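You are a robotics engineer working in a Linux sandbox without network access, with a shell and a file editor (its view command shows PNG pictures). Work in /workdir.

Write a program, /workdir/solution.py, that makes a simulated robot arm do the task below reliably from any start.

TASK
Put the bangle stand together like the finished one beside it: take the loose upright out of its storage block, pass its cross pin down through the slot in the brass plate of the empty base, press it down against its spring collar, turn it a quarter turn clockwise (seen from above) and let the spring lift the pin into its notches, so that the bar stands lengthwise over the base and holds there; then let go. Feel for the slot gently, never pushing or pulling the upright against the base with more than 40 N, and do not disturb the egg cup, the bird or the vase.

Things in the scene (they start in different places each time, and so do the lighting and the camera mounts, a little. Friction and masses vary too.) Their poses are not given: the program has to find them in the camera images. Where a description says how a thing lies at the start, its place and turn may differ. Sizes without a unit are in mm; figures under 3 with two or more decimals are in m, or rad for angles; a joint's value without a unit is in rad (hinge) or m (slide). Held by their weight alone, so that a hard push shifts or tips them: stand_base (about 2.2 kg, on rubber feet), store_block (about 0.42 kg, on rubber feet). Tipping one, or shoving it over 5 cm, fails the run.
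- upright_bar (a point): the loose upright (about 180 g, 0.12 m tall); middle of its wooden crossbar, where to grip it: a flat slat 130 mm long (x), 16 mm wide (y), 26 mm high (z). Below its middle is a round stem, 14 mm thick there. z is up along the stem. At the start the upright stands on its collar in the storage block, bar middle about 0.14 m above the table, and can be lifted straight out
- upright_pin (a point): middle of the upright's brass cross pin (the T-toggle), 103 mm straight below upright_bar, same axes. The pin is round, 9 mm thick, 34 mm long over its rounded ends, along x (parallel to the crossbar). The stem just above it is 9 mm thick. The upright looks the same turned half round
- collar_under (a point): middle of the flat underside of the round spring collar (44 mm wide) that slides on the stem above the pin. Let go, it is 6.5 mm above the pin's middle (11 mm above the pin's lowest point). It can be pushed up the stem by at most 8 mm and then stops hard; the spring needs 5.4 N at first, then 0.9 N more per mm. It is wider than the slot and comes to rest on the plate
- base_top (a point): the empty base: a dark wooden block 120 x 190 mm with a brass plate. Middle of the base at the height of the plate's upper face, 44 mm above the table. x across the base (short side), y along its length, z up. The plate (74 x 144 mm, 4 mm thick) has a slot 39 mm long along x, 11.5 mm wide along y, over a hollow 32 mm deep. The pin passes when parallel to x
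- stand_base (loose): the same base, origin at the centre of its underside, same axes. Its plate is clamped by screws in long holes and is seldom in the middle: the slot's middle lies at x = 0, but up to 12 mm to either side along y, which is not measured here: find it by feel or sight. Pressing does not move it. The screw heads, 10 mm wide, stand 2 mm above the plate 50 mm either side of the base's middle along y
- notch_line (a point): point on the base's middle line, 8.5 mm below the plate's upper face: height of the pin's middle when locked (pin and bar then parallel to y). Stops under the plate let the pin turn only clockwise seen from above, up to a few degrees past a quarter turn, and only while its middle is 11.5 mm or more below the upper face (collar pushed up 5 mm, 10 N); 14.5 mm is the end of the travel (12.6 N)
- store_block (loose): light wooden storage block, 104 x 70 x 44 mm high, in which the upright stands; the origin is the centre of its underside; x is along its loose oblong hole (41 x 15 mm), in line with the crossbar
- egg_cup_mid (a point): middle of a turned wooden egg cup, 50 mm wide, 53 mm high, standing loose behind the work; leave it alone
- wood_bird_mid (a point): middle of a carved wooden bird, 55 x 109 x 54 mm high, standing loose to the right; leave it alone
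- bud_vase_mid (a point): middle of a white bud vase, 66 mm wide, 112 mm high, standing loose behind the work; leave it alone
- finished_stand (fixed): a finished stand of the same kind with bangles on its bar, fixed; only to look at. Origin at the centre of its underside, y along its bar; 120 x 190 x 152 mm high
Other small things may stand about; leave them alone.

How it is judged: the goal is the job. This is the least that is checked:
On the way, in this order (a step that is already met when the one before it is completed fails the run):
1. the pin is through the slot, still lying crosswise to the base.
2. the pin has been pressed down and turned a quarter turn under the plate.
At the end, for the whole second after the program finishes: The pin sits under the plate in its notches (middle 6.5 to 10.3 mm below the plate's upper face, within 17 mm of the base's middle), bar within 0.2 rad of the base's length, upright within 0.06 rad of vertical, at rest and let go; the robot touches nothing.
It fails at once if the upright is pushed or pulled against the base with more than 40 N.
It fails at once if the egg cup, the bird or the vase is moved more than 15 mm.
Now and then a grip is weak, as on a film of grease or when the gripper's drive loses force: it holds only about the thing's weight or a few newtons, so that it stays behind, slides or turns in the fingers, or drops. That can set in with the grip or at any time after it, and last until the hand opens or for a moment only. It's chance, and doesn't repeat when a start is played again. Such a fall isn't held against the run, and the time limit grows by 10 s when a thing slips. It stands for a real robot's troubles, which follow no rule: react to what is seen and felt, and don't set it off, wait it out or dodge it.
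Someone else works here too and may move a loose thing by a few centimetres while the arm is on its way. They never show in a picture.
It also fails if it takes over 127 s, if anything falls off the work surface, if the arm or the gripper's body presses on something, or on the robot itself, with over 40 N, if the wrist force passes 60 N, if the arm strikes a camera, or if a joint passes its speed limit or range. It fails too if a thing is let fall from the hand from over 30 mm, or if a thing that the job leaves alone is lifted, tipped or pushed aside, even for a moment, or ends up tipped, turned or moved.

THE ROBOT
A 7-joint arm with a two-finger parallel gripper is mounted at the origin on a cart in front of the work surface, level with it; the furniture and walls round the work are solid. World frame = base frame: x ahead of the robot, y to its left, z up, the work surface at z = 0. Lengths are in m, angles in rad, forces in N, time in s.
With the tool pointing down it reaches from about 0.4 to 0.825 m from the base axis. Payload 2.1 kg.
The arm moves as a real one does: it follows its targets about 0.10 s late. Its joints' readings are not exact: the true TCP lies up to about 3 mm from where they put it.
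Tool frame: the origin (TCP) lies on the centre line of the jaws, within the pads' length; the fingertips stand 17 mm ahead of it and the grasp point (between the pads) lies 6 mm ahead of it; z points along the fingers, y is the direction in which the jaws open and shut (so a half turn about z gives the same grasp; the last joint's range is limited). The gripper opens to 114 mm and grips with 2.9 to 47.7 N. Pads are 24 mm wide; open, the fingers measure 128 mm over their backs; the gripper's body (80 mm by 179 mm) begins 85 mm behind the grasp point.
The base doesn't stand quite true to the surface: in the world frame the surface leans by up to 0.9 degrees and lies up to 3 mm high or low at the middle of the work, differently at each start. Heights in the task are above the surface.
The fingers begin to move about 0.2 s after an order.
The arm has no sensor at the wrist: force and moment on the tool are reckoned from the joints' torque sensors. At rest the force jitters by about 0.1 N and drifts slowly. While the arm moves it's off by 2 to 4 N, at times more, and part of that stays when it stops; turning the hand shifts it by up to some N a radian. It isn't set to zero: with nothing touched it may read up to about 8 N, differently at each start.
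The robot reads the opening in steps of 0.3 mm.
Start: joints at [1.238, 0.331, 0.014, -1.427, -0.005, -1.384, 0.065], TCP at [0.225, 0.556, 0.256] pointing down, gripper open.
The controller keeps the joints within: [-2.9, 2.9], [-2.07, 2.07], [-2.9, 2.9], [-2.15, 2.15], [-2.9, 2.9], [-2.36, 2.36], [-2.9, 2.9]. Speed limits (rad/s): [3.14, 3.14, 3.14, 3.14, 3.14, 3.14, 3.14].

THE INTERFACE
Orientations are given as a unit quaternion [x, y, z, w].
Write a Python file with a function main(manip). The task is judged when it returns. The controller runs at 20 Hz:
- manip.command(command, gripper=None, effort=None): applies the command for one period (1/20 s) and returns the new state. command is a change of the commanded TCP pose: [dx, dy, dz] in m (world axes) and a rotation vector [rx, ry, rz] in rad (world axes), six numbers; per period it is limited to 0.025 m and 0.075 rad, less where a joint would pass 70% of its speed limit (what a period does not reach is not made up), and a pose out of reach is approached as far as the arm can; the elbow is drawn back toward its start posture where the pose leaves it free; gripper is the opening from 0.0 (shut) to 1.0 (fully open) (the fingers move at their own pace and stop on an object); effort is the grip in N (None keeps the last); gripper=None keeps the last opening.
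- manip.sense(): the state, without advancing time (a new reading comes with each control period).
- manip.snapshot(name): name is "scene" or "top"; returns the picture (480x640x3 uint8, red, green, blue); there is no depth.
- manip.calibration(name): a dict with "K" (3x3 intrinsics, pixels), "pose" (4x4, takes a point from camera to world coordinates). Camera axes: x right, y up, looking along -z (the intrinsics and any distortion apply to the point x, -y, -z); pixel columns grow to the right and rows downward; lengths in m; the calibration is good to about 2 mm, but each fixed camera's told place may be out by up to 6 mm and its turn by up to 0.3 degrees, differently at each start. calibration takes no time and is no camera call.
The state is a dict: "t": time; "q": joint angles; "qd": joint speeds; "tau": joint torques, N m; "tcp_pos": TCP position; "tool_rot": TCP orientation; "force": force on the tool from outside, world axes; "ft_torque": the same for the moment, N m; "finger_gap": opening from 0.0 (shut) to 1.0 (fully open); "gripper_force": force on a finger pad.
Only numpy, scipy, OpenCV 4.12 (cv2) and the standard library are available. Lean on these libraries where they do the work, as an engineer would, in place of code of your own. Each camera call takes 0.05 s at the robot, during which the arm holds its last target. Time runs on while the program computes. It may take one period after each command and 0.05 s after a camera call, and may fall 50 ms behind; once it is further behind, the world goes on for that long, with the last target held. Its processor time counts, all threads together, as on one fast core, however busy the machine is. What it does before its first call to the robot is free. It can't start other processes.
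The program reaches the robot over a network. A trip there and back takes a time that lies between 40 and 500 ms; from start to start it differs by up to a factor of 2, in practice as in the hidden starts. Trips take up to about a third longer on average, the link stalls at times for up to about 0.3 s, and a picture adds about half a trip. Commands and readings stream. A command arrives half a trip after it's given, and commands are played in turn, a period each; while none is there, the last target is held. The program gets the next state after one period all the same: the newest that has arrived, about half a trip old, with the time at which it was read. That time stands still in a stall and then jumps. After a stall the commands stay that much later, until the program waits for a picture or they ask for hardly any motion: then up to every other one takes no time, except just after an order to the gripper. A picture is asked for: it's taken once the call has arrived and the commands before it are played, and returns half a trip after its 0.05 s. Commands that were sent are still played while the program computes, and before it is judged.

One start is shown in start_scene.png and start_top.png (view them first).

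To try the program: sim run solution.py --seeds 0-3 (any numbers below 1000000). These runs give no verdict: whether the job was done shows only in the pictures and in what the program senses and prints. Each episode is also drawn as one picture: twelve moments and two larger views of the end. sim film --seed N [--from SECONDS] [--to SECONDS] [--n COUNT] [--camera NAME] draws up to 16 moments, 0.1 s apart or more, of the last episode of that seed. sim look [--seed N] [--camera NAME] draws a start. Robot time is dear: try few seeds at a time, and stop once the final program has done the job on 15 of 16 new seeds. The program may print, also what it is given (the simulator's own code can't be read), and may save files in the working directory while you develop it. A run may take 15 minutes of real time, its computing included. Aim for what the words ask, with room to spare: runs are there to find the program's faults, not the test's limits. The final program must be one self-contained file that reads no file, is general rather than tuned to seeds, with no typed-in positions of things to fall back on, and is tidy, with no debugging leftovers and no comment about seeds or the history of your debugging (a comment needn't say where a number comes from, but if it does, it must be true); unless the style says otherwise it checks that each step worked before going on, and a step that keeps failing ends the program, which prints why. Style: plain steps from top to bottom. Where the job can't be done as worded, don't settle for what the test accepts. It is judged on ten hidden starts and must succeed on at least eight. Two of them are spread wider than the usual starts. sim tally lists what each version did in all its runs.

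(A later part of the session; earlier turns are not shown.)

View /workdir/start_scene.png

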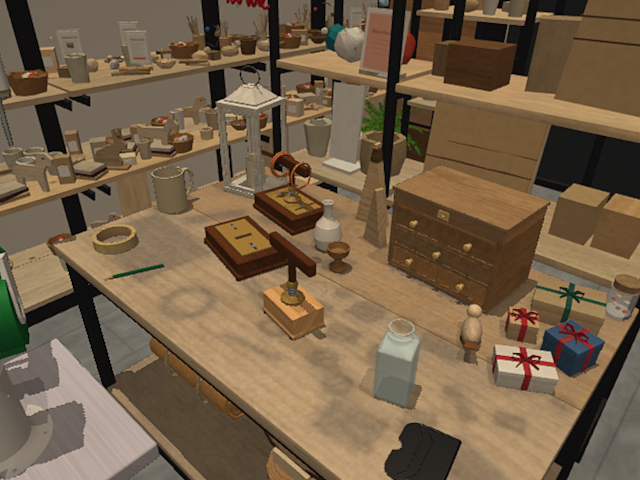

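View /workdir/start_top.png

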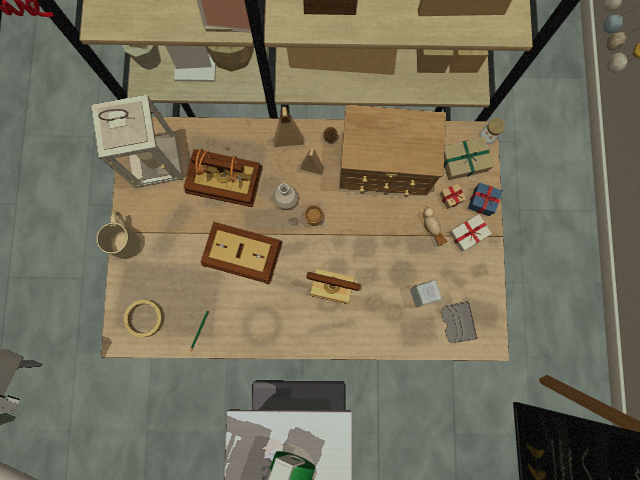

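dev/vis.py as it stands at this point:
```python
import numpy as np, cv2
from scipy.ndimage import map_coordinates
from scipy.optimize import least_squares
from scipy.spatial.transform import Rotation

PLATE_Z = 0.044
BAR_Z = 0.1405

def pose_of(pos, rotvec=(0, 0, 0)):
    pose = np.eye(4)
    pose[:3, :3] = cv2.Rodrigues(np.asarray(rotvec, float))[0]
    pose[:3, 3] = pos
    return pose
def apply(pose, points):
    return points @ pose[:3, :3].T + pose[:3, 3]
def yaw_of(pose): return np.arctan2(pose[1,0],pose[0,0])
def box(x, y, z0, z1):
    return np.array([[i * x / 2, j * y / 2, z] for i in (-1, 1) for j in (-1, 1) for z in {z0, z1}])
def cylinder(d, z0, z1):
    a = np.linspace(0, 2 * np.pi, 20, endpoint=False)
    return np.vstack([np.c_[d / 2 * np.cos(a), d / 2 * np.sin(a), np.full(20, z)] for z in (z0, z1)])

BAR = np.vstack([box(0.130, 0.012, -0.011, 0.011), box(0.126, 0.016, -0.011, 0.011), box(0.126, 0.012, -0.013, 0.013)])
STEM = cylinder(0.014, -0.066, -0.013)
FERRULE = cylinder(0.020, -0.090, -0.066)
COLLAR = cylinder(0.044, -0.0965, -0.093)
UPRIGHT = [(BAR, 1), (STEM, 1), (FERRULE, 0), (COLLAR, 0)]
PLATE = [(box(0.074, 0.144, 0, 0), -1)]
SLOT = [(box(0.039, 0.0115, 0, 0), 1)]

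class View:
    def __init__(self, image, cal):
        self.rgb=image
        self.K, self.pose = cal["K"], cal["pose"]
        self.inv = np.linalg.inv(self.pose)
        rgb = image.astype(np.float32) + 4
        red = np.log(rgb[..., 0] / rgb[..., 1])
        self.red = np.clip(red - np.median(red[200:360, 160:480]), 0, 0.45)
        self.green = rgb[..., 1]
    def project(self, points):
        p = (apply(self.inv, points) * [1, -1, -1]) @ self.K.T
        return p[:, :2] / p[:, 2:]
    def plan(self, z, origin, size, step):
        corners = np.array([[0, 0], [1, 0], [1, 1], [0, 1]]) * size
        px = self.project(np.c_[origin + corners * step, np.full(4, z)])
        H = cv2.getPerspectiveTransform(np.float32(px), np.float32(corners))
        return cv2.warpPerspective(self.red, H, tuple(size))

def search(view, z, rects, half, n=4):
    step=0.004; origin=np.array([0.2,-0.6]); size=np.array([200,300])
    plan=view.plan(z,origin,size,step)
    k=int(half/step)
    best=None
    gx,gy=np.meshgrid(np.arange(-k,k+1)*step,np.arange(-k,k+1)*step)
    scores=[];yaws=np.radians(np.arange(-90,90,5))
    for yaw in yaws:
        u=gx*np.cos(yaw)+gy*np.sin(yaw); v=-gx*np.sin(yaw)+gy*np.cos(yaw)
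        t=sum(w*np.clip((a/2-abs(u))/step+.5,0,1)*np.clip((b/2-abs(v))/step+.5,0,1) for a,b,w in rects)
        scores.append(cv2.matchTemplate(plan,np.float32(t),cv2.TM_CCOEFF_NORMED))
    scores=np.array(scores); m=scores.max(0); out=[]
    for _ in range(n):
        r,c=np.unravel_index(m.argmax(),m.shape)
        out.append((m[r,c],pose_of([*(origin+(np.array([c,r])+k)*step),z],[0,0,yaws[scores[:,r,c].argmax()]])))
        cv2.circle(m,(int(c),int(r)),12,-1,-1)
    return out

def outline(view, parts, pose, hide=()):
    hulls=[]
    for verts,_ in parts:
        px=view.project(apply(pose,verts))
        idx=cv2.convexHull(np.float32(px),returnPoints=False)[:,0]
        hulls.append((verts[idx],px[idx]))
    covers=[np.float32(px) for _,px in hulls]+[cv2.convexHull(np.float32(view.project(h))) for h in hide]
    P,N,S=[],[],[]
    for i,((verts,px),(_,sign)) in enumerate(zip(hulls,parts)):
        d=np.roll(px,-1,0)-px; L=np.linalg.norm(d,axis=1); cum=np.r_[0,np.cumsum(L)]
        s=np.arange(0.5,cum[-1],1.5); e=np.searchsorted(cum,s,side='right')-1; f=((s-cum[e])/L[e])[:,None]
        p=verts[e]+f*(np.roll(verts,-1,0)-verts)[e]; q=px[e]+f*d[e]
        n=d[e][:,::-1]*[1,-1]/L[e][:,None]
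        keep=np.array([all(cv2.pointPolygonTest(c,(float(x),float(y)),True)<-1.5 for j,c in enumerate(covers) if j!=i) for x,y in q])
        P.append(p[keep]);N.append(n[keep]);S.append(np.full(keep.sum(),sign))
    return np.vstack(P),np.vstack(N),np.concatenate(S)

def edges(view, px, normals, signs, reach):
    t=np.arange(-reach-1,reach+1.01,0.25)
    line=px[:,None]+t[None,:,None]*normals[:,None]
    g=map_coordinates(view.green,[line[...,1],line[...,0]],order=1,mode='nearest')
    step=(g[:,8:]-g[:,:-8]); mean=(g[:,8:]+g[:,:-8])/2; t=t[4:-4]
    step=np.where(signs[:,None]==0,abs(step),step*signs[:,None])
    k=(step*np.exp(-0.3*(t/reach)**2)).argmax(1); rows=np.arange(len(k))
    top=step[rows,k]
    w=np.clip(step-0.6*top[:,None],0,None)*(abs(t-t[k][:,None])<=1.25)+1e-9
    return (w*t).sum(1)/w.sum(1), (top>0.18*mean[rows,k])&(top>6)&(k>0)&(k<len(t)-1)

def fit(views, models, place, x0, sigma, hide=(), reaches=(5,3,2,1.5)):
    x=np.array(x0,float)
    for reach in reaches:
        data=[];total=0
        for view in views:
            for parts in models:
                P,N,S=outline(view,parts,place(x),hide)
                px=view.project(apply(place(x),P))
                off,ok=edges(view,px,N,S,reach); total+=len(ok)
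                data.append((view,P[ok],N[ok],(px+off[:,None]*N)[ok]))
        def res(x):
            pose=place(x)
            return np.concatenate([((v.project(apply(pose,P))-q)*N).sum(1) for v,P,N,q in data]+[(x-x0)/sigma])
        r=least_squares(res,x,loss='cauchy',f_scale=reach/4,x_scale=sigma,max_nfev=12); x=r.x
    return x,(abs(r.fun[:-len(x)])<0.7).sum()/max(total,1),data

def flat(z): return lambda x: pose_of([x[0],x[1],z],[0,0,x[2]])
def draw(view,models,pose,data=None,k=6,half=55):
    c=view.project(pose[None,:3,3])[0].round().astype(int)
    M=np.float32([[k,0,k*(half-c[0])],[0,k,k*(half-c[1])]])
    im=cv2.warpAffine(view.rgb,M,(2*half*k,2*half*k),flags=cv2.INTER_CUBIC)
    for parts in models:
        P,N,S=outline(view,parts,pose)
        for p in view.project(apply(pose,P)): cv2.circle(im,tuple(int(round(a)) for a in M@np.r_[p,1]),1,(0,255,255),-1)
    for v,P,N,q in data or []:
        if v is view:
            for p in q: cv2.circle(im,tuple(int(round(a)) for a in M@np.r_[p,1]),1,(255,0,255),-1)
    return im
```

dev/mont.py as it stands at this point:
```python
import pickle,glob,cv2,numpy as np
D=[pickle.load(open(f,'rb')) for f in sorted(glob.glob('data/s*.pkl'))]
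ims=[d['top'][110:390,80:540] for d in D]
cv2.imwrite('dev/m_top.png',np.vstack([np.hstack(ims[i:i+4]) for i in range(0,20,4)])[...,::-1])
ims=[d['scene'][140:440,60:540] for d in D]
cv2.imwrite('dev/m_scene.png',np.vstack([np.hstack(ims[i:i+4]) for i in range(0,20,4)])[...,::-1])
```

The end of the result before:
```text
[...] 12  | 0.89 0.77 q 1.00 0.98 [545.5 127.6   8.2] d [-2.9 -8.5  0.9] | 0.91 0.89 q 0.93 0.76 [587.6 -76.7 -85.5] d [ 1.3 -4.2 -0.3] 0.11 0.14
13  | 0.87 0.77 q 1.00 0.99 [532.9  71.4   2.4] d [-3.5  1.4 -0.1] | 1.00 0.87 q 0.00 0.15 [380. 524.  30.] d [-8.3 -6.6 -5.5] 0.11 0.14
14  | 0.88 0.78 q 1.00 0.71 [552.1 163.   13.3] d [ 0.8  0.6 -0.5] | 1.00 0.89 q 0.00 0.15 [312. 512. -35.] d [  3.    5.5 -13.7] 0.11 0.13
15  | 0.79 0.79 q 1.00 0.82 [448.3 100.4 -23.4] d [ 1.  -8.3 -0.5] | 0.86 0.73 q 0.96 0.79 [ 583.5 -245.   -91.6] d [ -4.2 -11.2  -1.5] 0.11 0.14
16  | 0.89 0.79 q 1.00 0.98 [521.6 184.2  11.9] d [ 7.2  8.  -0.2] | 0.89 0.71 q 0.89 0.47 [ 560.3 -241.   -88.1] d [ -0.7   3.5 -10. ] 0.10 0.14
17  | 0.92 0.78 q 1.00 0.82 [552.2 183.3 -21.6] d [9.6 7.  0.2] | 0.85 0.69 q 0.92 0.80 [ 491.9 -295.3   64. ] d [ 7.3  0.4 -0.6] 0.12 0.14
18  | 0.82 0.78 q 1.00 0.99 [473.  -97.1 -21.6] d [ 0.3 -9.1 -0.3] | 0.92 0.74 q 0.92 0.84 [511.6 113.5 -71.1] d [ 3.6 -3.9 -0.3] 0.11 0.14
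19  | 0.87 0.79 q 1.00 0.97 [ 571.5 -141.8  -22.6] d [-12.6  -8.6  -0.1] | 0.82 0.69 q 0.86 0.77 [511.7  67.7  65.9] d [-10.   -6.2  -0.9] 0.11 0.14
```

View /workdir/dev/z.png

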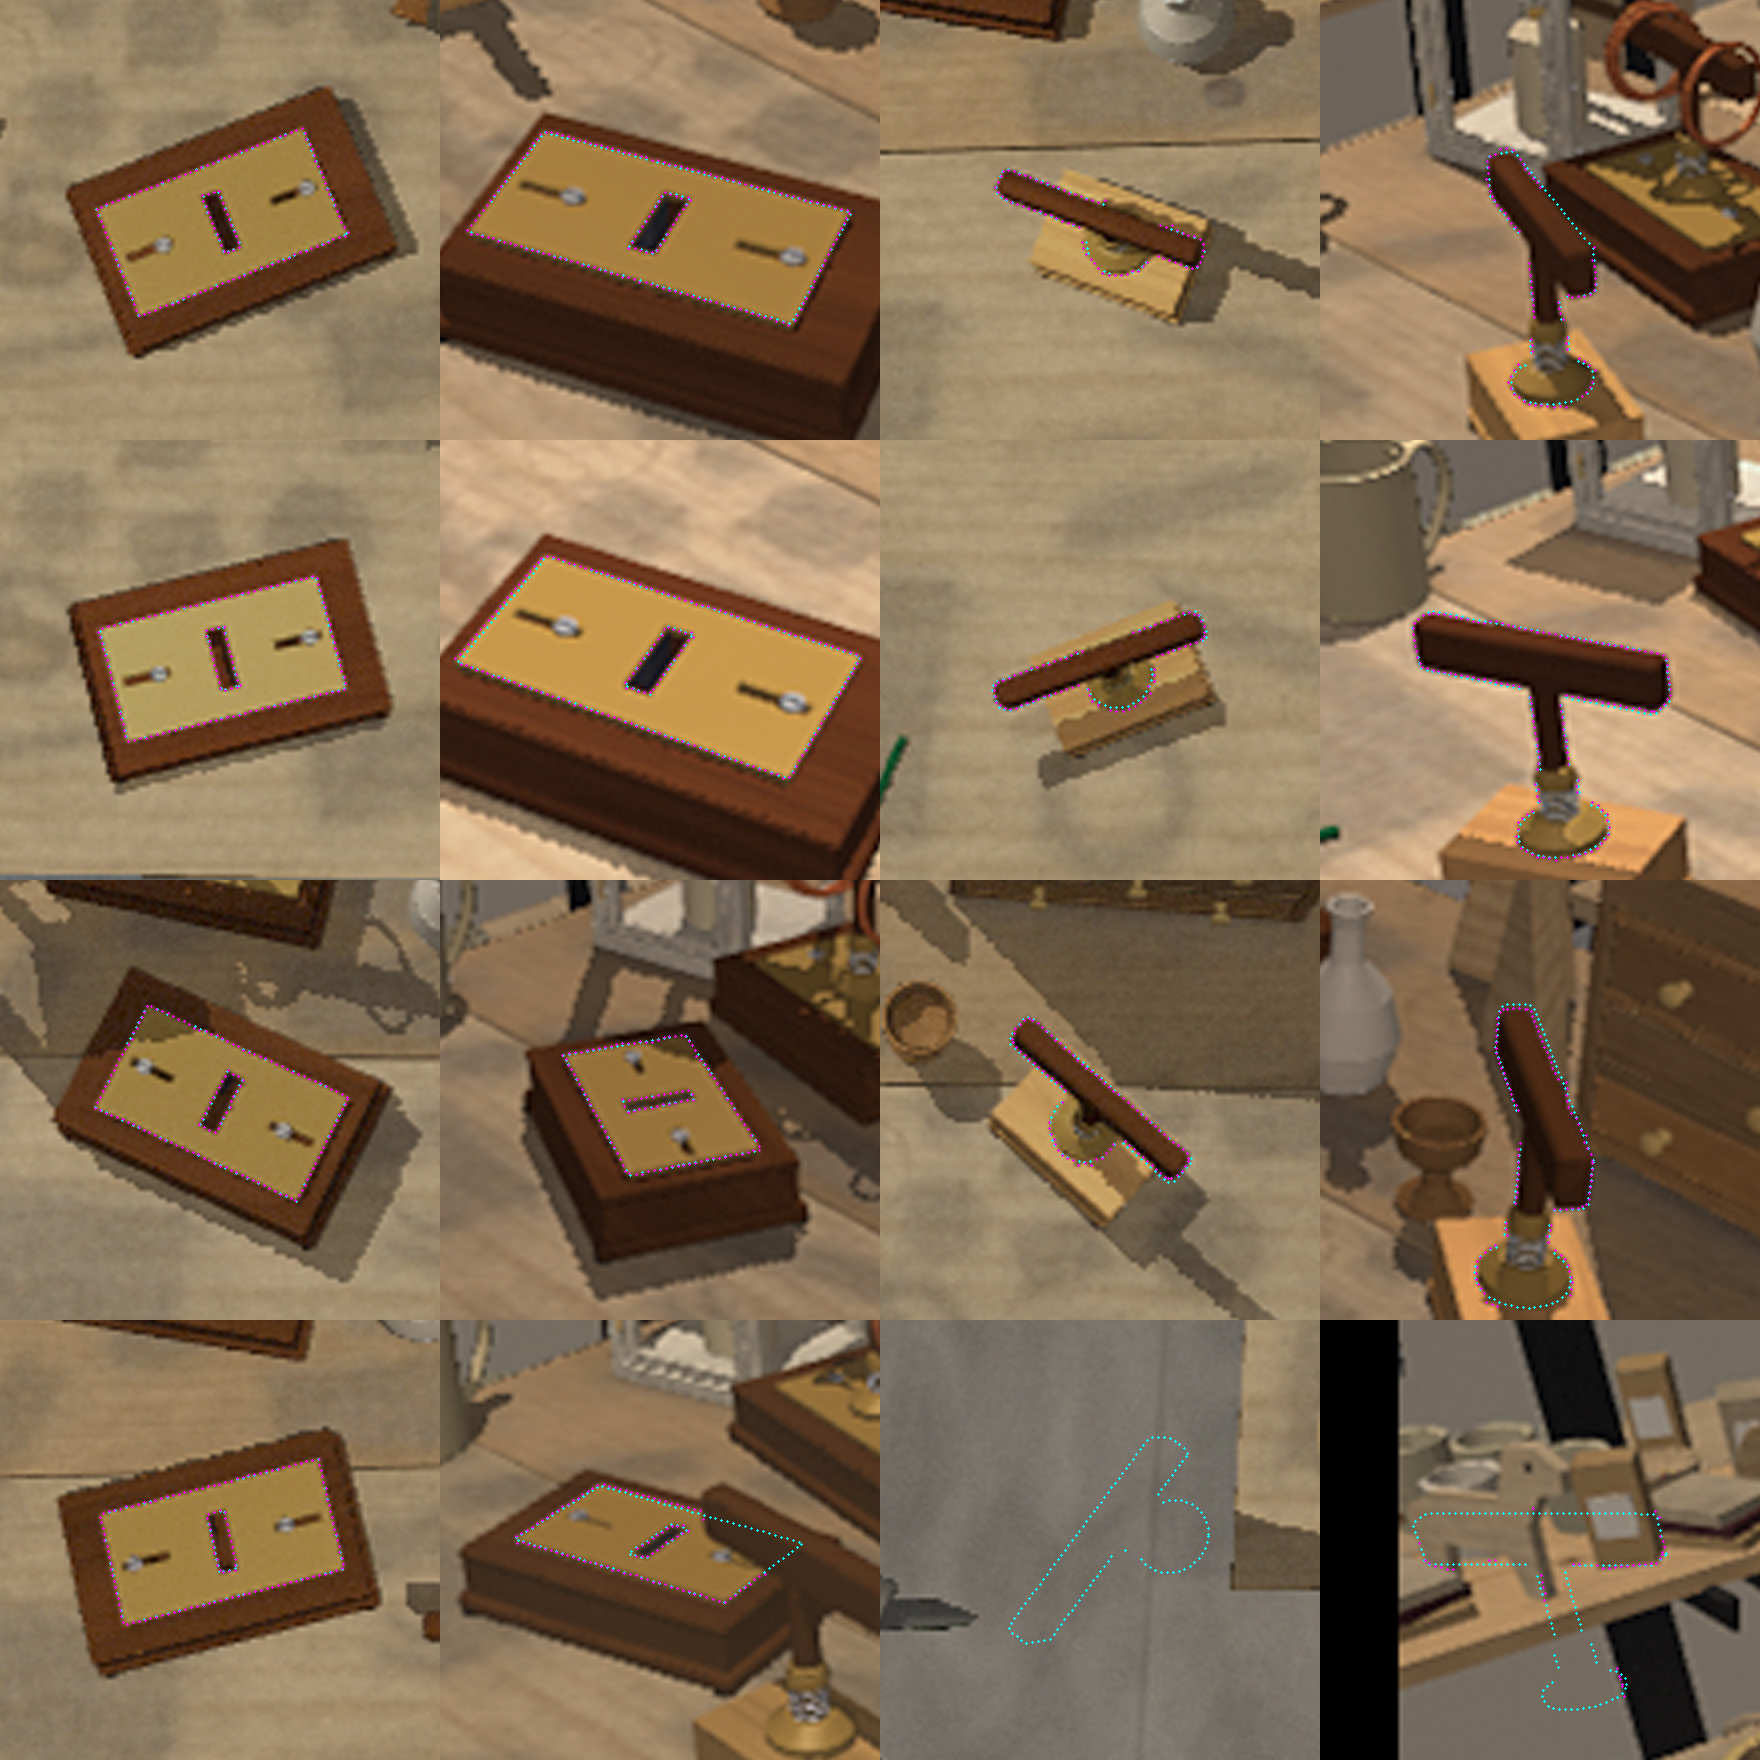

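```bash
cd /workdir; python3 - <<'E'
s=open('dev/vis.py').read()
s=s.replace("    k=int(half/step)\n","    plan+=np.float32(np.random.default_rng(0).normal(0,.03,plan.shape))\n    k=int(half/step)\n")
open('dev/vis.py','w').write(s)
open('dev/exp1.py','w').write(s+'''
import pickle
def main(manip):
    log=[];pics={}
    cmd=np.zeros(6)
    def step(c=np.zeros(6),g=None,e=None,tag=''):
        cmd[:]+=c
        s=manip.command(np.array(c,float),g,e); log.append(dict(s,cmd=cmd.copy(),tag=tag)); return s
    def wait(n,**k):
        for _ in range(n): s=step(**k)
        return s
    def down(yaw): return Rotation.from_euler('z',yaw)*Rotation.from_euler('x',np.pi)
    def move(p,yaw,v=0.25,w=1.0,tag=''):
        s=manip.sense(); d=np.r_[p-s['tcp_pos'],(down(yaw)*Rotation.from_quat(s['tool_rot']).inv()).as_rotvec()]
        n=int(max(np.linalg.norm(d[:3])/v,np.linalg.norm(d[3:])/w,0.2)*1.57*20)+1
        for f in np.diff((1-np.cos(np.linspace(0,np.pi,n+1)))/2): step(d*f,tag=tag)
        s=wait(16,tag=tag+'w'); print(tag,s['t'],(s['tcp_pos']-p)*1e3,s['force'])
    def look(tag):
        v=[View(manip.snapshot(n),manip.calibration(n)) for n in ('top','scene')]
        pics[tag]=([a.rgb for a in v],manip.sense()); return v
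    top,sc=look('start')
    B=search(top,PLATE_Z,[(0.12,0.19,1),(0.074,0.144,-1),(0.039,0.0115,1)],0.11)
    U=search(top,BAR_Z,[(0.13,0.02,1)],0.075); X=[]
    for c,models,z in ((B,[PLATE,SLOT],PLATE_Z),(U,[UPRIGHT],BAR_Z)):
        p=c[0][1]; x0=np.r_[p[:2,3],yaw_of(p)]; sg=np.array([.02,.02,.3])
        xt,qt,dt=fit([top],models,flat(z),x0,sg)
        xs,qs,ds=fit([sc],models,flat(z),xt,sg,reaches=(8,5,3,2,1.5))
        X.append((xt+xs)/2)
    b,u=X; yu=u[2]%np.pi
    move(np.r_[u[:2],0.25],yu,tag='over'); look('over')
    move(np.r_[u[:2],0.19],yu,tag='hover'); look('hover')
    move(np.r_[u[:2],0.143],yu,v=0.1,tag='down'); look('down')
    wait(30,g=0.0,e=40,tag='close'); look('closed')
    move(np.r_[u[:2],0.22],yu,v=0.1,tag='lift'); look('lift')
    p=b[:2]+0.018*np.array([-np.sin(b[2]),np.cos(b[2])])
    move(np.r_[p,0.22],b[2],tag='carry'); look('carry')
    move(np.r_[p,0.165],b[2],v=0.1,tag='low'); look('low')
    f0=wait(5)['force']
    for i in range(150):
        s=step([0,0,-0.0002,0,0,0],tag='touch')
        if s['force'][2]-f0[2]>6: break
    wait(20,tag='tw'); look('touch')
    for i in range(20): step([0,0,0.0002,0,0,0],tag='up')
    wait(20,tag='upw')
    pickle.dump((log,pics,[manip.calibration(n) for n in ('top','scene')]),open('/workdir/data/exp1.pk','wb'))
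''')
E
sim run dev/exp1.py --seeds 4
cat > dev/show.py <<'E'
import pickle,numpy as np,cv2
np.set_printoptions(precision=2,suppress=True,linewidth=200)
log,pics,cal=pickle.load(open('data/exp1.pk','rb'))
p0=log[0]['tcp_pos']
for i,s in enumerate(log):
    if (s['tag'] in('touch','tw','up','upw','close') and i%2==0) or i%7==0: print(i,s['tag'],'%.2f'%s['t'],(p0+s['cmd'][:3])*1e3,s['tcp_pos']*1e3,s['force'],s['ft_torque'],'%.1f %.1f'%(s['finger_gap']*114,s['gripper_force']))
T=['over','hover','closed','lift','carry','touch']
rows=[np.hstack([pics[t][0][k][60:400,100:500] for t in T[j:j+3]]) for j in (0,3) for k in (0,1)]
cv2.imwrite('dev/z.png',cv2.resize(np.vstack(rows),None,fx=1.4,fy=1.4)[...,::-1])
E
python3 dev/show.py
```

View /workdir/dev/z.png

```text
seed 4: ran (34.88 s, 0.13 s of it while the program computed)
  peaks (forces smoothed over 0.04 s; joint_speed as a share of its limit): {'wrist_N': 9.97, 'joint_speed': 0.41}
  printed:
    over 6.5417 [ 3.80742275 -2.5696021   3.25544319] [-3.01977308 -1.31548829  0.35271484]
    hover 8.9 [ 0.04231861  0.03109941 -0.94263692] [-1.76646739 -2.80480429  0.31123336]
    down 11.4167 [-0.16645123  0.10406918 -1.17627438] [-3.0526655   0.9135116   1.46810219]
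    lift 16.9083 [-0.34521151  0.03693792  0.1778023 ] [-2.87891023 -1.53283317 -2.89783239]
    carry 21.4667 [-0.50891421  0.7070344  -0.51044669] [-4.52003679  5.84609042 -1.80264638]
    low 24.1333 [0.11253251 0.20144212 0.13251786] [-3.42519402  4.81764633 -1.64275502]
seed 4 drawn, picture: /workdir/pics/film_21_4.png
1 run
0 over 0.99 [222.62 558.59 252.91] [222.56 558.78 252.91] [-2.62  0.46 -1.26] [ 0.14  0.39 -0.13] 114.0 0.0
7 over 1.34 [226.42 546.42 252.86] [222.54 558.79 252.91] [-2.21  0.08 -0.76] [ 0.04  0.33 -0.12] 114.0 0.0
14 over 1.69 [235.93 515.93 252.74] [227.43 547.16 255.42] [-3.19  0.47 -1.79] [ 0.17  0.49 -0.16] 114.0 0.0
21 over 2.04 [250.66 468.72 252.55] [237.21 516.67 255.59] [-3.27  1.32 -0.96] [ 0.28  0.52 -0.16] 114.0 0.0
28 over 2.39 [269.85 407.26 252.31] [251.14 471.93 255.37] [-3.03  0.69 -0.47] [ 0.12  0.47 -0.15] 114.0 0.0
35 over 2.74 [292.48 334.75 252.01] [269.94 411.8  255.22] [-3.13  3.03 -0.91] [ 0.5   0.46 -0.12] 114.0 0.0
42 over 3.09 [317.37 254.98 251.7 ] [291.96 340.5  255.06] [-4.21 -0.07 -0.35] [ 0.    0.62 -0.22] 114.0 0.0
49 over 3.44 [343.23 172.13 251.36] [316.97 261.57 254.83] [-2.11  0.63 -0.97] [ 0.16  0.39 -0.12] 114.0 0.0
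56 over 3.79 [368.7   90.52 251.04] [343.6  175.75 254.41] [-3.67  0.86 -0.62] [ 0.14  0.57 -0.19] 114.0 0.0
63 over 3.97 [392.46  14.41 250.73] [355.83 135.19 254.21] [-2.44  0.07 -1.09] [ 0.09  0.38 -0.12] 114.0 0.0
70 over 4.49 [413.25 -52.22 250.46] [379.87  62.86 253.27] [-0.46  0.7  -2.19] [ 0.17  0.17 -0.07] 114.0 0.0
77 over 4.84 [ 430.   -105.89  250.25] [400.09 -14.09 252.77] [-3.45  1.11 -0.5 ] [ 0.19  0.56 -0.16] 114.0 0.0
84 over 5.19 [ 441.83 -143.79  250.1 ] [419.66 -75.22 252.55] [-1.91 -0.27  0.45] [-0.07  0.26 -0.09] 114.0 0.0
91 over 5.54 [ 448.12 -163.94  250.01] [ 436.04 -123.36  252.34] [-3.07 -0.11 -1.68] [ 0.06  0.5  -0.16] 114.0 0.0
98 overw 5.89 [ 449.09 -167.05  250.  ] [ 446.16 -155.22  252.41] [-3.34  0.03  0.01] [ 0.01  0.5  -0.17] 114.0 0.0
105 overw 6.24 [ 449.09 -167.05  250.  ] [ 451.01 -168.63  252.48] [-1.68  0.18  0.14] [ 0.03  0.25 -0.08] 114.0 0.0
112 hover 7.74 [ 449.01 -166.96  247.62] [ 451.21 -169.47  252.64] [ 0.05 -1.82 -0.25] [-0.27  0.   -0.04] 114.0 0.0
119 hover 8.10 [ 446.94 -164.61  187.36] [ 451.57 -169.59  250.68] [-1.46 -1.58  0.22] [-0.19  0.24 -0.11] 114.0 0.0
126 hoverw 8.45 [ 446.94 -164.61  187.36] [ 448.29 -166.91  194.31] [-3.27 -0.69 -1.7 ] [-0.09  0.49 -0.18] 114.0 0.0
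133 hoverw 8.79 [ 446.94 -164.61  187.36] [ 449.2  -167.04  189.56] [-2.19 -2.05 -0.16] [-0.3   0.33 -0.16] 114.0 0.0
140 down 10.12 [ 446.93 -164.6   175.62] [ 449.09 -167.04  189.99] [-2.03 -2.41  0.44] [-0.39  0.3  -0.17] 114.0 0.0
147 down 10.47 [ 446.91 -164.6   144.86] [ 449.29 -167.2   181.31] [-2.5  -0.7   3.16] [-0.27  0.29 -0.13] 114.0 0.0
154 downw 10.82 [ 446.91 -164.6   140.37] [ 448.85 -167.01  149.71] [-2.23 -0.98  0.64] [-0.19  0.31 -0.13] 114.0 0.0
161 downw 11.18 [ 446.91 -164.6   140.37] [ 449.1  -166.9   142.54] [-1.93  0.36  1.1 ] [-0.    0.28 -0.09] 114.0 0.0
168 close 12.49 [ 446.91 -164.6   140.37] [ 449.07 -167.02  143.01] [-1.36  0.74 -0.09] [ 0.11  0.2  -0.05] 114.0 0.0
170 close 12.59 [ 446.91 -164.6   140.37] [ 449.07 -167.03  143.01] [-1.33  0.78  0.02] [ 0.13  0.21 -0.05] 114.0 0.0
172 close 12.69 [ 446.91 -164.6   140.37] [ 449.07 -167.03  143.01] [-1.38  0.77  0.07] [ 0.11  0.2  -0.05] 114.0 0.0
174 close 12.79 [ 446.91 -164.6   140.37] [ 449.11 -167.04  143.02] [-1.17  0.44  0.31] [ 0.04  0.19 -0.06] 114.0 0.0
175 close 12.84 [ 446.91 -164.6   140.37] [ 449.05 -167.01  142.99] [-1.17  0.4  -0.03] [ 0.06  0.18 -0.04] 114.0 0.0
176 close 12.89 [ 446.91 -164.6   140.37] [ 449.04 -167.    142.98] [-1.26  0.7  -0.2 ] [ 0.09  0.2  -0.05] 113.7 0.0
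178 close 12.98 [ 446.91 -164.6   140.37] [ 449.03 -167.    142.99] [-1.3   0.54  0.06] [ 0.07  0.2  -0.06] 105.7 0.0
180 close 13.09 [ 446.91 -164.6   140.37] [ 449.04 -167.01  143.  ] [-1.45  0.43 -0.13] [ 0.08  0.21 -0.06] 91.6 0.0
182 close 13.18 [ 446.91 -164.6   140.37] [ 449.03 -167.01  143.  ] [-1.31  0.49  0.02] [ 0.08  0.21 -0.06] 79.3 0.0
184 close 13.29 [ 446.91 -164.6   140.37] [ 449.03 -167.02  143.  ] [-1.35  0.73 -0.02] [ 0.1   0.2  -0.04] 64.6 0.0
186 close 13.39 [ 446.91 -164.6   140.37] [ 449.03 -167.02  143.  ] [-1.32  0.75  0.07] [ 0.09  0.19 -0.04] 51.1 0.0
188 close 13.49 [ 446.91 -164.6   140.37] [ 449.02 -167.02  143.  ] [-1.35  0.74  0.09] [ 0.1   0.2  -0.05] 37.3 0.0
189 close 13.54 [ 446.91 -164.6   140.37] [ 449.02 -167.01  143.  ] [-1.36  0.74  0.  ] [ 0.1   0.21 -0.06] 30.7 0.0
190 close 13.59 [ 446.91 -164.6   140.37] [ 449.13 -167.04  143.  ] [-1.6   1.13  0.32] [ 0.11  0.15 -0.04] 23.8 0.3
192 close 13.69 [ 446.91 -164.6   140.37] [ 451.34 -167.67  143.03] [-1.73  1.49  0.2 ] [ 0.18  0.16 -0.09] 15.8 40.0
194 close 13.79 [ 446.91 -164.6   140.37] [ 450.85 -167.47  143.06] [-0.78  0.12 -1.43] [ 0.04  0.06 -0.08] 15.8 40.0
196 close 13.89 [ 446.91 -164.6   140.37] [ 450.19 -167.29  143.03] [-0.64 -0.04 -1.37] [ 0.02  0.09 -0.08] 15.8 40.0
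203 lift 15.21 [ 446.86 -164.6   154.32] [ 449.23 -167.    143.08] [ 2.52 -1.53 -3.05] [-0.3  -0.68 -0.  ] 15.8 40.0
210 lift 15.56 [ 446.74 -164.6   186.05] [ 445.07 -166.02  153.02] [-1.45 -1.69 -4.01] [-0.14  0.25 -0.1 ] 15.8 40.0
217 lift 15.91 [ 446.65 -164.6   212.55] [ 448.64 -167.06  185.72] [-0.84 -0.51 -4.68] [ 0.07  0.18 -0.05] 15.8 40.0
224 liftw 16.26 [ 446.63 -164.6   217.31] [ 448.39 -166.92  213.58] [-3.86 -2.62 -6.12] [-0.16  0.72 -0.27] 15.8 40.0
231 liftw 16.60 [ 446.63 -164.6   217.31] [ 448.41 -166.89  219.86] [-2.1  -0.78 -2.71] [-0.06  0.33 -0.12] 15.8 40.0
238 carry 17.92 [ 446.7  -164.41  217.31] [ 449.09 -167.11  220.25] [-2.8  -0.87 -2.43] [-0.09  0.45 -0.17] 15.8 40.0
245 carry 18.27 [ 451.42 -152.38  217.29] [ 448.85 -166.91  219.95] [-2.57 -1.98 -2.35] [-0.25  0.41 -0.17] 15.8 40.0
252 carry 18.62 [ 462.78 -123.44  217.25] [ 452.54 -157.61  219.96] [-3.68 -2.67 -3.6 ] [-0.31  0.59 -0.24] 15.8 40.0
259 carry 18.97 [479.04 -81.98 217.18] [ 462.38 -129.86  219.74] [-3.15 -1.53 -2.44] [-0.18  0.48 -0.18] 15.8 40.0
266 carry 19.32 [497.75 -34.31 217.11] [476.63 -90.34 219.44] [-3.49 -0.27 -2.22] [ 0.    0.55 -0.2 ] 15.8 40.0
273 carry 19.67 [516.03  12.3  217.03] [495.31 -43.25 219.42] [-3.34  1.24 -1.42] [ 0.18  0.51 -0.2 ] 15.8 40.0
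280 carry 20.02 [531.12  50.76 216.97] [513.89   3.64 219.38] [-2.41  1.94 -4.51] [ 0.38  0.25 -0.18] 15.8 40.0
287 carry 20.37 [540.72  75.22 216.93] [530.13  44.53 219.36] [-2.    4.1  -3.06] [ 0.65  0.22 -0.26] 15.8 40.0
294 carryw 20.72 [543.44  82.14 216.92] [541.79  71.8  219.31] [-2.77  4.42 -2.4 ] [ 0.69  0.37 -0.29] 15.8 40.0
301 carryw 21.07 [543.44  82.14 216.92] [545.33  80.83 219.52] [-4.87  5.48 -2.32] [ 0.81  0.71 -0.36] 15.8 40.0
308 carryw 21.42 [543.44  82.14 216.92] [545.54  80.31 219.48] [-4.7   5.82 -1.95] [ 0.87  0.7  -0.39] 15.8 40.0
315 low 22.73 [543.55  82.14 203.3 ] [545.56  79.72 219.49] [-2.92  7.14 -1.18] [ 1.06  0.46 -0.44] 15.8 40.0
322 low 23.08 [543.82  82.15 172.16] [546.77  79.91 209.77] [-1.55  5.31  0.87] [ 0.75  0.33 -0.32] 15.8 40.0
329 loww 23.43 [543.91  82.15 162.43] [546.03  79.63 177.58] [-0.52  5.4   0.48] [ 0.76  0.19 -0.3 ] 15.8 40.0
336 loww 23.78 [543.91  82.15 162.43] [546.15  79.61 165.13] [-3.1   4.83 -1.79] [ 0.7   0.46 -0.31] 15.8 40.0
343 loww 24.13 [543.91  82.15 162.43] [546.15  79.79 165.13] [-3.43  4.82 -1.64] [ 0.71  0.53 -0.32] 15.8 40.0
350 touch 25.46 [543.91  82.15 162.03] [546.    79.76 164.97] [-2.96  5.69 -1.82] [ 0.83  0.44 -0.36] 15.8 40.0
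352 touch 25.56 [543.91  82.15 161.63] [546.    79.76 164.97] [-3.03  5.59 -1.86] [ 0.83  0.45 -0.36] 15.8 40.0
354 touch 25.66 [543.91  82.15 161.23] [546.    79.76 164.97] [-3.11  5.66 -1.79] [ 0.84  0.43 -0.36] 15.8 40.0
356 touch 25.76 [543.91  82.15 160.83] [546.    79.76 164.97] [-2.88  5.63 -1.73] [ 0.83  0.43 -0.36] 15.8 40.0
357 touch 25.81 [543.91  82.15 160.63] [546.    79.76 164.97] [-3.    5.69 -1.73] [ 0.85  0.44 -0.35] 15.8 40.0
358 touch 25.86 [543.91  82.15 160.43] [546.07  79.77 164.94] [-2.63  5.7  -1.38] [ 0.84  0.39 -0.35] 15.8 40.0
360 touch 25.96 [543.91  82.15 160.03] [546.1   79.77 164.58] [-2.49  6.38 -1.3 ] [ 0.94  0.4  -0.39] 15.8 40.0
362 touch 26.06 [543.91  82.15 159.63] [546.04  79.76 164.03] [-2.48  6.87 -1.9 ] [ 1.01  0.37 -0.41] 15.8 40.0
364 touch 26.15 [543.91  82.15 159.23] [546.02  79.75 163.57] [-1.59  7.   -1.06] [ 1.03  0.28 -0.42] 15.8 40.0
366 touch 26.26 [543.91  82.15 158.83] [546.01  79.74 163.06] [-1.23  6.33 -1.71] [ 0.94  0.18 -0.37] 15.8 40.0
368 touch 26.36 [543.91  82.15 158.43] [546.01  79.74 162.62] [-2.01  6.58 -2.43] [ 0.98  0.23 -0.4 ] 15.8 40.0
370 touch 26.46 [543.91  82.15 158.03] [546.    79.73 162.2 ] [-2.18  6.88 -2.55] [ 1.04  0.26 -0.42] 15.8 40.0
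371 touch 26.50 [543.91  82.15 157.83] [546.    79.73 162.03] [-2.72  6.63 -2.57] [ 0.99  0.35 -0.41] 15.8 40.0
372 touch 26.55 [543.91  82.15 157.63] [546.    79.73 161.83] [-2.43  6.41 -2.02] [ 0.96  0.33 -0.39] 15.8 40.0
374 touch 26.66 [543.91  82.15 157.23] [546.    79.73 161.39] [-2.72  6.59 -2.08] [ 0.97  0.4  -0.41] 15.8 40.0
376 touch 26.76 [543.91  82.15 156.83] [546.    79.72 160.99] [-2.83  6.92 -1.74] [ 1.03  0.43 -0.43] 15.8 40.0
378 touch 26.86 [543.91  82.15 156.43] [546.03  79.56 160.59] [-3.24  7.12 -1.71] [ 1.08  0.5  -0.46] 15.8 40.0
380 touch 26.96 [543.91  82.15 156.03] [546.04  79.66 160.17] [-3.32  7.36 -2.06] [ 1.1   0.48 -0.46] 15.8 40.0
382 touch 27.06 [543.91  82.15 155.63] [546.04  79.7  159.77] [-3.1   7.35 -1.15] [ 1.08  0.48 -0.45] 15.8 40.0
384 touch 27.16 [543.91  82.15 155.23] [546.04  79.69 159.37] [-2.16  7.69 -0.66] [ 1.12  0.37 -0.46] 15.8 40.0
385 touch 27.21 [543.91  82.15 155.03] [546.04  79.69 159.18] [-1.95  7.47 -0.21] [ 1.1   0.38 -0.45] 15.8 40.0
386 touch 27.25 [543.91  82.15 154.83] [546.04  79.69 159.02] [-2.07  7.33 -0.3 ] [ 1.07  0.4  -0.44] 15.8 40.0
388 touch 27.36 [543.91  82.15 154.43] [546.05  79.69 158.61] [-1.66  7.76  0.46] [ 1.13  0.37 -0.47] 15.8 40.0
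390 touch 27.46 [543.91  82.15 154.03] [546.05  79.69 158.21] [-1.56  7.33  0.53] [ 1.06  0.35 -0.43] 15.8 40.0
392 touch 27.55 [543.91  82.15 153.63] [546.05  79.68 157.84] [-1.72  7.07  0.5 ] [ 1.03  0.38 -0.42] 15.8 40.0
394 touch 27.66 [543.91  82.15 153.23] [546.05  79.68 157.41] [-1.85  6.84  0.61] [ 0.99  0.39 -0.41] 15.8 40.0
396 touch 27.76 [543.91  82.15 152.83] [546.05  79.68 157.01] [-1.55  6.21 -0.46] [ 0.92  0.28 -0.37] 15.8 40.0
398 touch 27.86 [543.91  82.15 152.43] [546.05  79.67 156.61] [-1.4   6.35  0.13] [ 0.91  0.32 -0.38] 15.8 40.0
399 touch 27.91 [543.91  82.15 152.23] [546.05  79.69 156.41] [-1.97  6.69  0.09] [ 0.96  0.4  -0.4 ] 15.8 40.0
400 touch 27.96 [543.91  82.15 152.03] [546.04  79.72 156.2 ] [-2.14  6.12  0.22] [ 0.89  0.42 -0.37] 15.8 40.0
402 touch 28.06 [543.91  82.15 151.63] [546.04  79.71 155.8 ] [-2.25  5.88 -0.39] [ 0.85  0.4  -0.36] 15.8 40.0
404 touch 28.16 [543.91  82.15 151.23] [546.04  79.7  155.4 ] [-2.68  5.74 -1.2 ] [ 0.85  0.42 -0.36] 15.8 40.0
406 touch 28.26 [543.91  82.15 150.83] [546.04  79.7  155.01] [-1.91  5.09 -1.76] [ 0.75  0.26 -0.31] 15.8 40.0
408 touch 28.36 [543.91  82.15 150.43] [546.04  79.73 154.6 ] [-1.83  4.65 -1.03] [ 0.68  0.31 -0.29] 15.8 40.0
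410 touch 28.46 [543.91  82.15 150.03] [546.04  79.73 154.2 ] [-1.62  4.33 -0.81] [ 0.63  0.29 -0.27] 15.8 40.0
412 touch 28.56 [543.91  82.15 149.63] [546.04  79.73 153.8 ] [-1.71  3.93 -0.31] [ 0.54  0.32 -0.24] 15.8 40.0
413 touch 28.61 [543.91  82.15 149.43] [546.04  79.73 153.6 ] [-2.21  3.82 -0.44] [ 0.54  0.38 -0.24] 15.8 40.0
414 touch 28.66 [543.91  82.15 149.23] [546.04  79.73 153.4 ] [-1.98  4.52 -0.34] [ 0.63  0.37 -0.28] 15.8 40.0
416 touch 28.76 [543.91  82.15 148.83] [546.04  79.73 153.  ] [-1.69  4.9  -0.63] [ 0.69  0.33 -0.29] 15.8 40.0
418 touch 28.86 [543.91  82.15 148.43] [546.04  79.72 152.6 ] [-2.21  4.34 -0.86] [ 0.62  0.38 -0.27] 15.8 40.0
420 touch 28.96 [543.91  82.15 148.03] [546.07  79.72 152.33] [-2.75  4.79  0.12] [ 0.7   0.49 -0.31] 15.8 40.0
422 touch 29.05 [543.91  82.15 147.63] [546.07  79.72 152.29] [-2.37  5.24  0.95] [ 0.78  0.41 -0.33] 15.8 40.0
424 touch 29.16 [543.91  82.15 147.23] [546.07  79.7  152.23] [-2.21  5.69  2.59] [ 0.85  0.4  -0.34] 15.8 40.0
426 touch 29.26 [543.91  82.15 146.83] [546.15  79.7  152.17] [-2.85  5.66  3.77] [ 0.87  0.51 -0.35] 15.8 40.0
427 touch 29.31 [543.91  82.15 146.63] [546.19  79.7  152.13] [-2.92  5.47  5.19] [ 0.84  0.58 -0.33] 15.8 40.0
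428 tw 29.36 [543.91  82.15 146.63] [546.24  79.7  152.1 ] [-3.37  5.63  6.46] [ 0.82  0.71 -0.35] 15.8 40.0
430 tw 29.46 [543.91  82.15 146.63] [546.3   79.69 152.06] [-3.73  5.62  7.62] [ 0.86  0.82 -0.35] 15.8 40.0
432 tw 29.56 [543.91  82.15 146.63] [546.34  79.69 152.03] [-4.32  5.35  8.64] [ 0.82  0.91 -0.34] 15.8 40.0
434 tw 29.66 [543.91  82.15 146.63] [546.39  79.69 152.  ] [-4.84  5.32  9.34] [ 0.81  1.03 -0.33] 15.8 40.0
436 tw 29.76 [543.91  82.15 146.63] [546.4   79.69 151.99] [-5.09  5.18  9.41] [ 0.8   1.05 -0.33] 15.8 40.0
438 tw 29.86 [543.91  82.15 146.63] [546.41  79.69 151.99] [-5.01  5.32  9.39] [ 0.81  1.05 -0.34] 15.8 40.0
440 tw 29.96 [543.91  82.15 146.63] [546.41  79.69 151.99] [-4.88  5.34  9.42] [ 0.79  1.06 -0.33] 15.8 40.0
441 tw 30.01 [543.91  82.15 146.63] [546.41  79.69 152.  ] [-4.89  5.32  9.46] [ 0.8   1.05 -0.35] 15.8 40.0
442 tw 30.06 [543.91  82.15 146.63] [546.41  79.69 151.99] [-4.91  5.25  9.29] [ 0.79  1.05 -0.33] 15.8 40.0
444 tw 30.16 [543.91  82.15 146.63] [546.41  79.69 152.  ] [-4.83  5.26  9.44] [ 0.8   1.05 -0.33] 15.8 40.0
446 tw 30.26 [543.91  82.15 146.63] [546.41  79.69 152.  ] [-4.78  5.35  9.3 ] [ 0.81  1.04 -0.34] 15.8 40.0
448 up 31.33 [543.91  82.15 146.83] [546.41  79.69 151.99] [-4.9   5.52  9.05] [ 0.84  1.03 -0.35] 15.8 40.0
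450 up 31.43 [543.91  82.15 147.23] [546.41  79.69 151.99] [-5.08  5.48  9.07] [ 0.83  1.03 -0.34] 15.8 40.0
452 up 31.53 [543.91  82.15 147.63] [546.41  79.69 151.99] [-5.13  5.41  9.1 ] [ 0.82  1.04 -0.35] 15.8 40.0
454 up 31.63 [543.91  82.15 148.03] [546.41  79.69 151.99] [-4.95  5.42  8.97] [ 0.83  1.04 -0.35] 15.8 40.0
455 up 31.68 [543.91  82.15 148.23] [546.41  79.69 151.99] [-4.91  5.53  9.02] [ 0.82  1.03 -0.34] 15.8 40.0
456 up 31.73 [543.91  82.15 148.43] [546.41  79.69 151.99] [-5.13  5.37  8.96] [ 0.83  1.04 -0.34] 15.8 40.0
458 up 31.83 [543.91  82.15 148.83] [546.41  79.69 152.  ] [-4.98  5.34  8.93] [ 0.83  1.05 -0.34] 15.8 40.0
460 up 31.93 [543.91  82.15 149.23] [546.36  79.68 152.  ] [-4.8   5.22  9.14] [ 0.79  0.97 -0.32] 15.8 40.0
462 up 32.02 [543.91  82.15 149.63] [546.31  79.68 152.  ] [-4.52  5.51  8.91] [ 0.83  0.88 -0.33] 15.8 40.0
464 up 32.13 [543.91  82.15 150.03] [546.25  79.67 152.01] [-4.72  5.13  8.34] [ 0.79  0.86 -0.33] 15.8 40.0
466 up 32.23 [543.91  82.15 150.43] [546.2   79.67 152.02] [-4.38  5.15  8.15] [ 0.82  0.76 -0.32] 15.8 40.0
468 upw 32.33 [543.91  82.15 150.63] [546.15  79.66 152.02] [-4.07  5.67  7.37] [ 0.92  0.64 -0.35] 15.8 40.0
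469 upw 32.38 [543.91  82.15 150.63] [546.12  79.66 152.03] [-3.99  5.55  7.11] [ 0.92  0.58 -0.35] 15.8 40.0
470 upw 32.42 [543.91  82.15 150.63] [546.1   79.65 152.03] [-3.91  5.71  6.96] [ 0.94  0.53 -0.34] 15.8 40.0
472 upw 32.53 [543.91  82.15 150.63] [546.07  79.66 152.04] [-3.6   5.76  6.26] [ 0.94  0.5  -0.37] 15.8 40.0
474 upw 32.63 [543.91  82.15 150.63] [546.07  79.66 152.06] [-3.66  5.92  5.64] [ 0.95  0.48 -0.37] 15.8 40.0
476 upw 32.73 [543.91  82.15 150.63] [546.07  79.66 152.06] [-3.69  5.86  5.76] [ 0.95  0.49 -0.36] 15.8 40.0
478 upw 32.83 [543.91  82.15 150.63] [546.07  79.66 152.06] [-3.66  5.82  5.79] [ 0.96  0.5  -0.37] 15.8 40.0
480 upw 32.93 [543.91  82.15 150.63] [546.07  79.66 152.06] [-3.76  5.78  5.79] [ 0.94  0.51 -0.37] 15.8 40.0
482 upw 33.03 [543.91  82.15 150.63] [546.07  79.66 152.06] [-3.7   6.02  5.74] [ 0.94  0.5  -0.36] 15.8 40.0
483 upw 33.08 [543.91  82.15 150.63] [546.07  79.66 152.06] [-3.74  5.78  5.79] [ 0.95  0.51 -0.36] 15.8 40.0
484 upw 33.13 [543.91  82.15 150.63] [546.07  79.67 152.06] [-3.66  5.78  5.72] [ 0.95  0.51 -0.37] 15.8 40.0
486 upw 33.23 [543.91  82.15 150.63] [546.07  79.66 152.06] [-3.73  5.78  5.79] [ 0.95  0.51 -0.36] 15.8 40.0
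```

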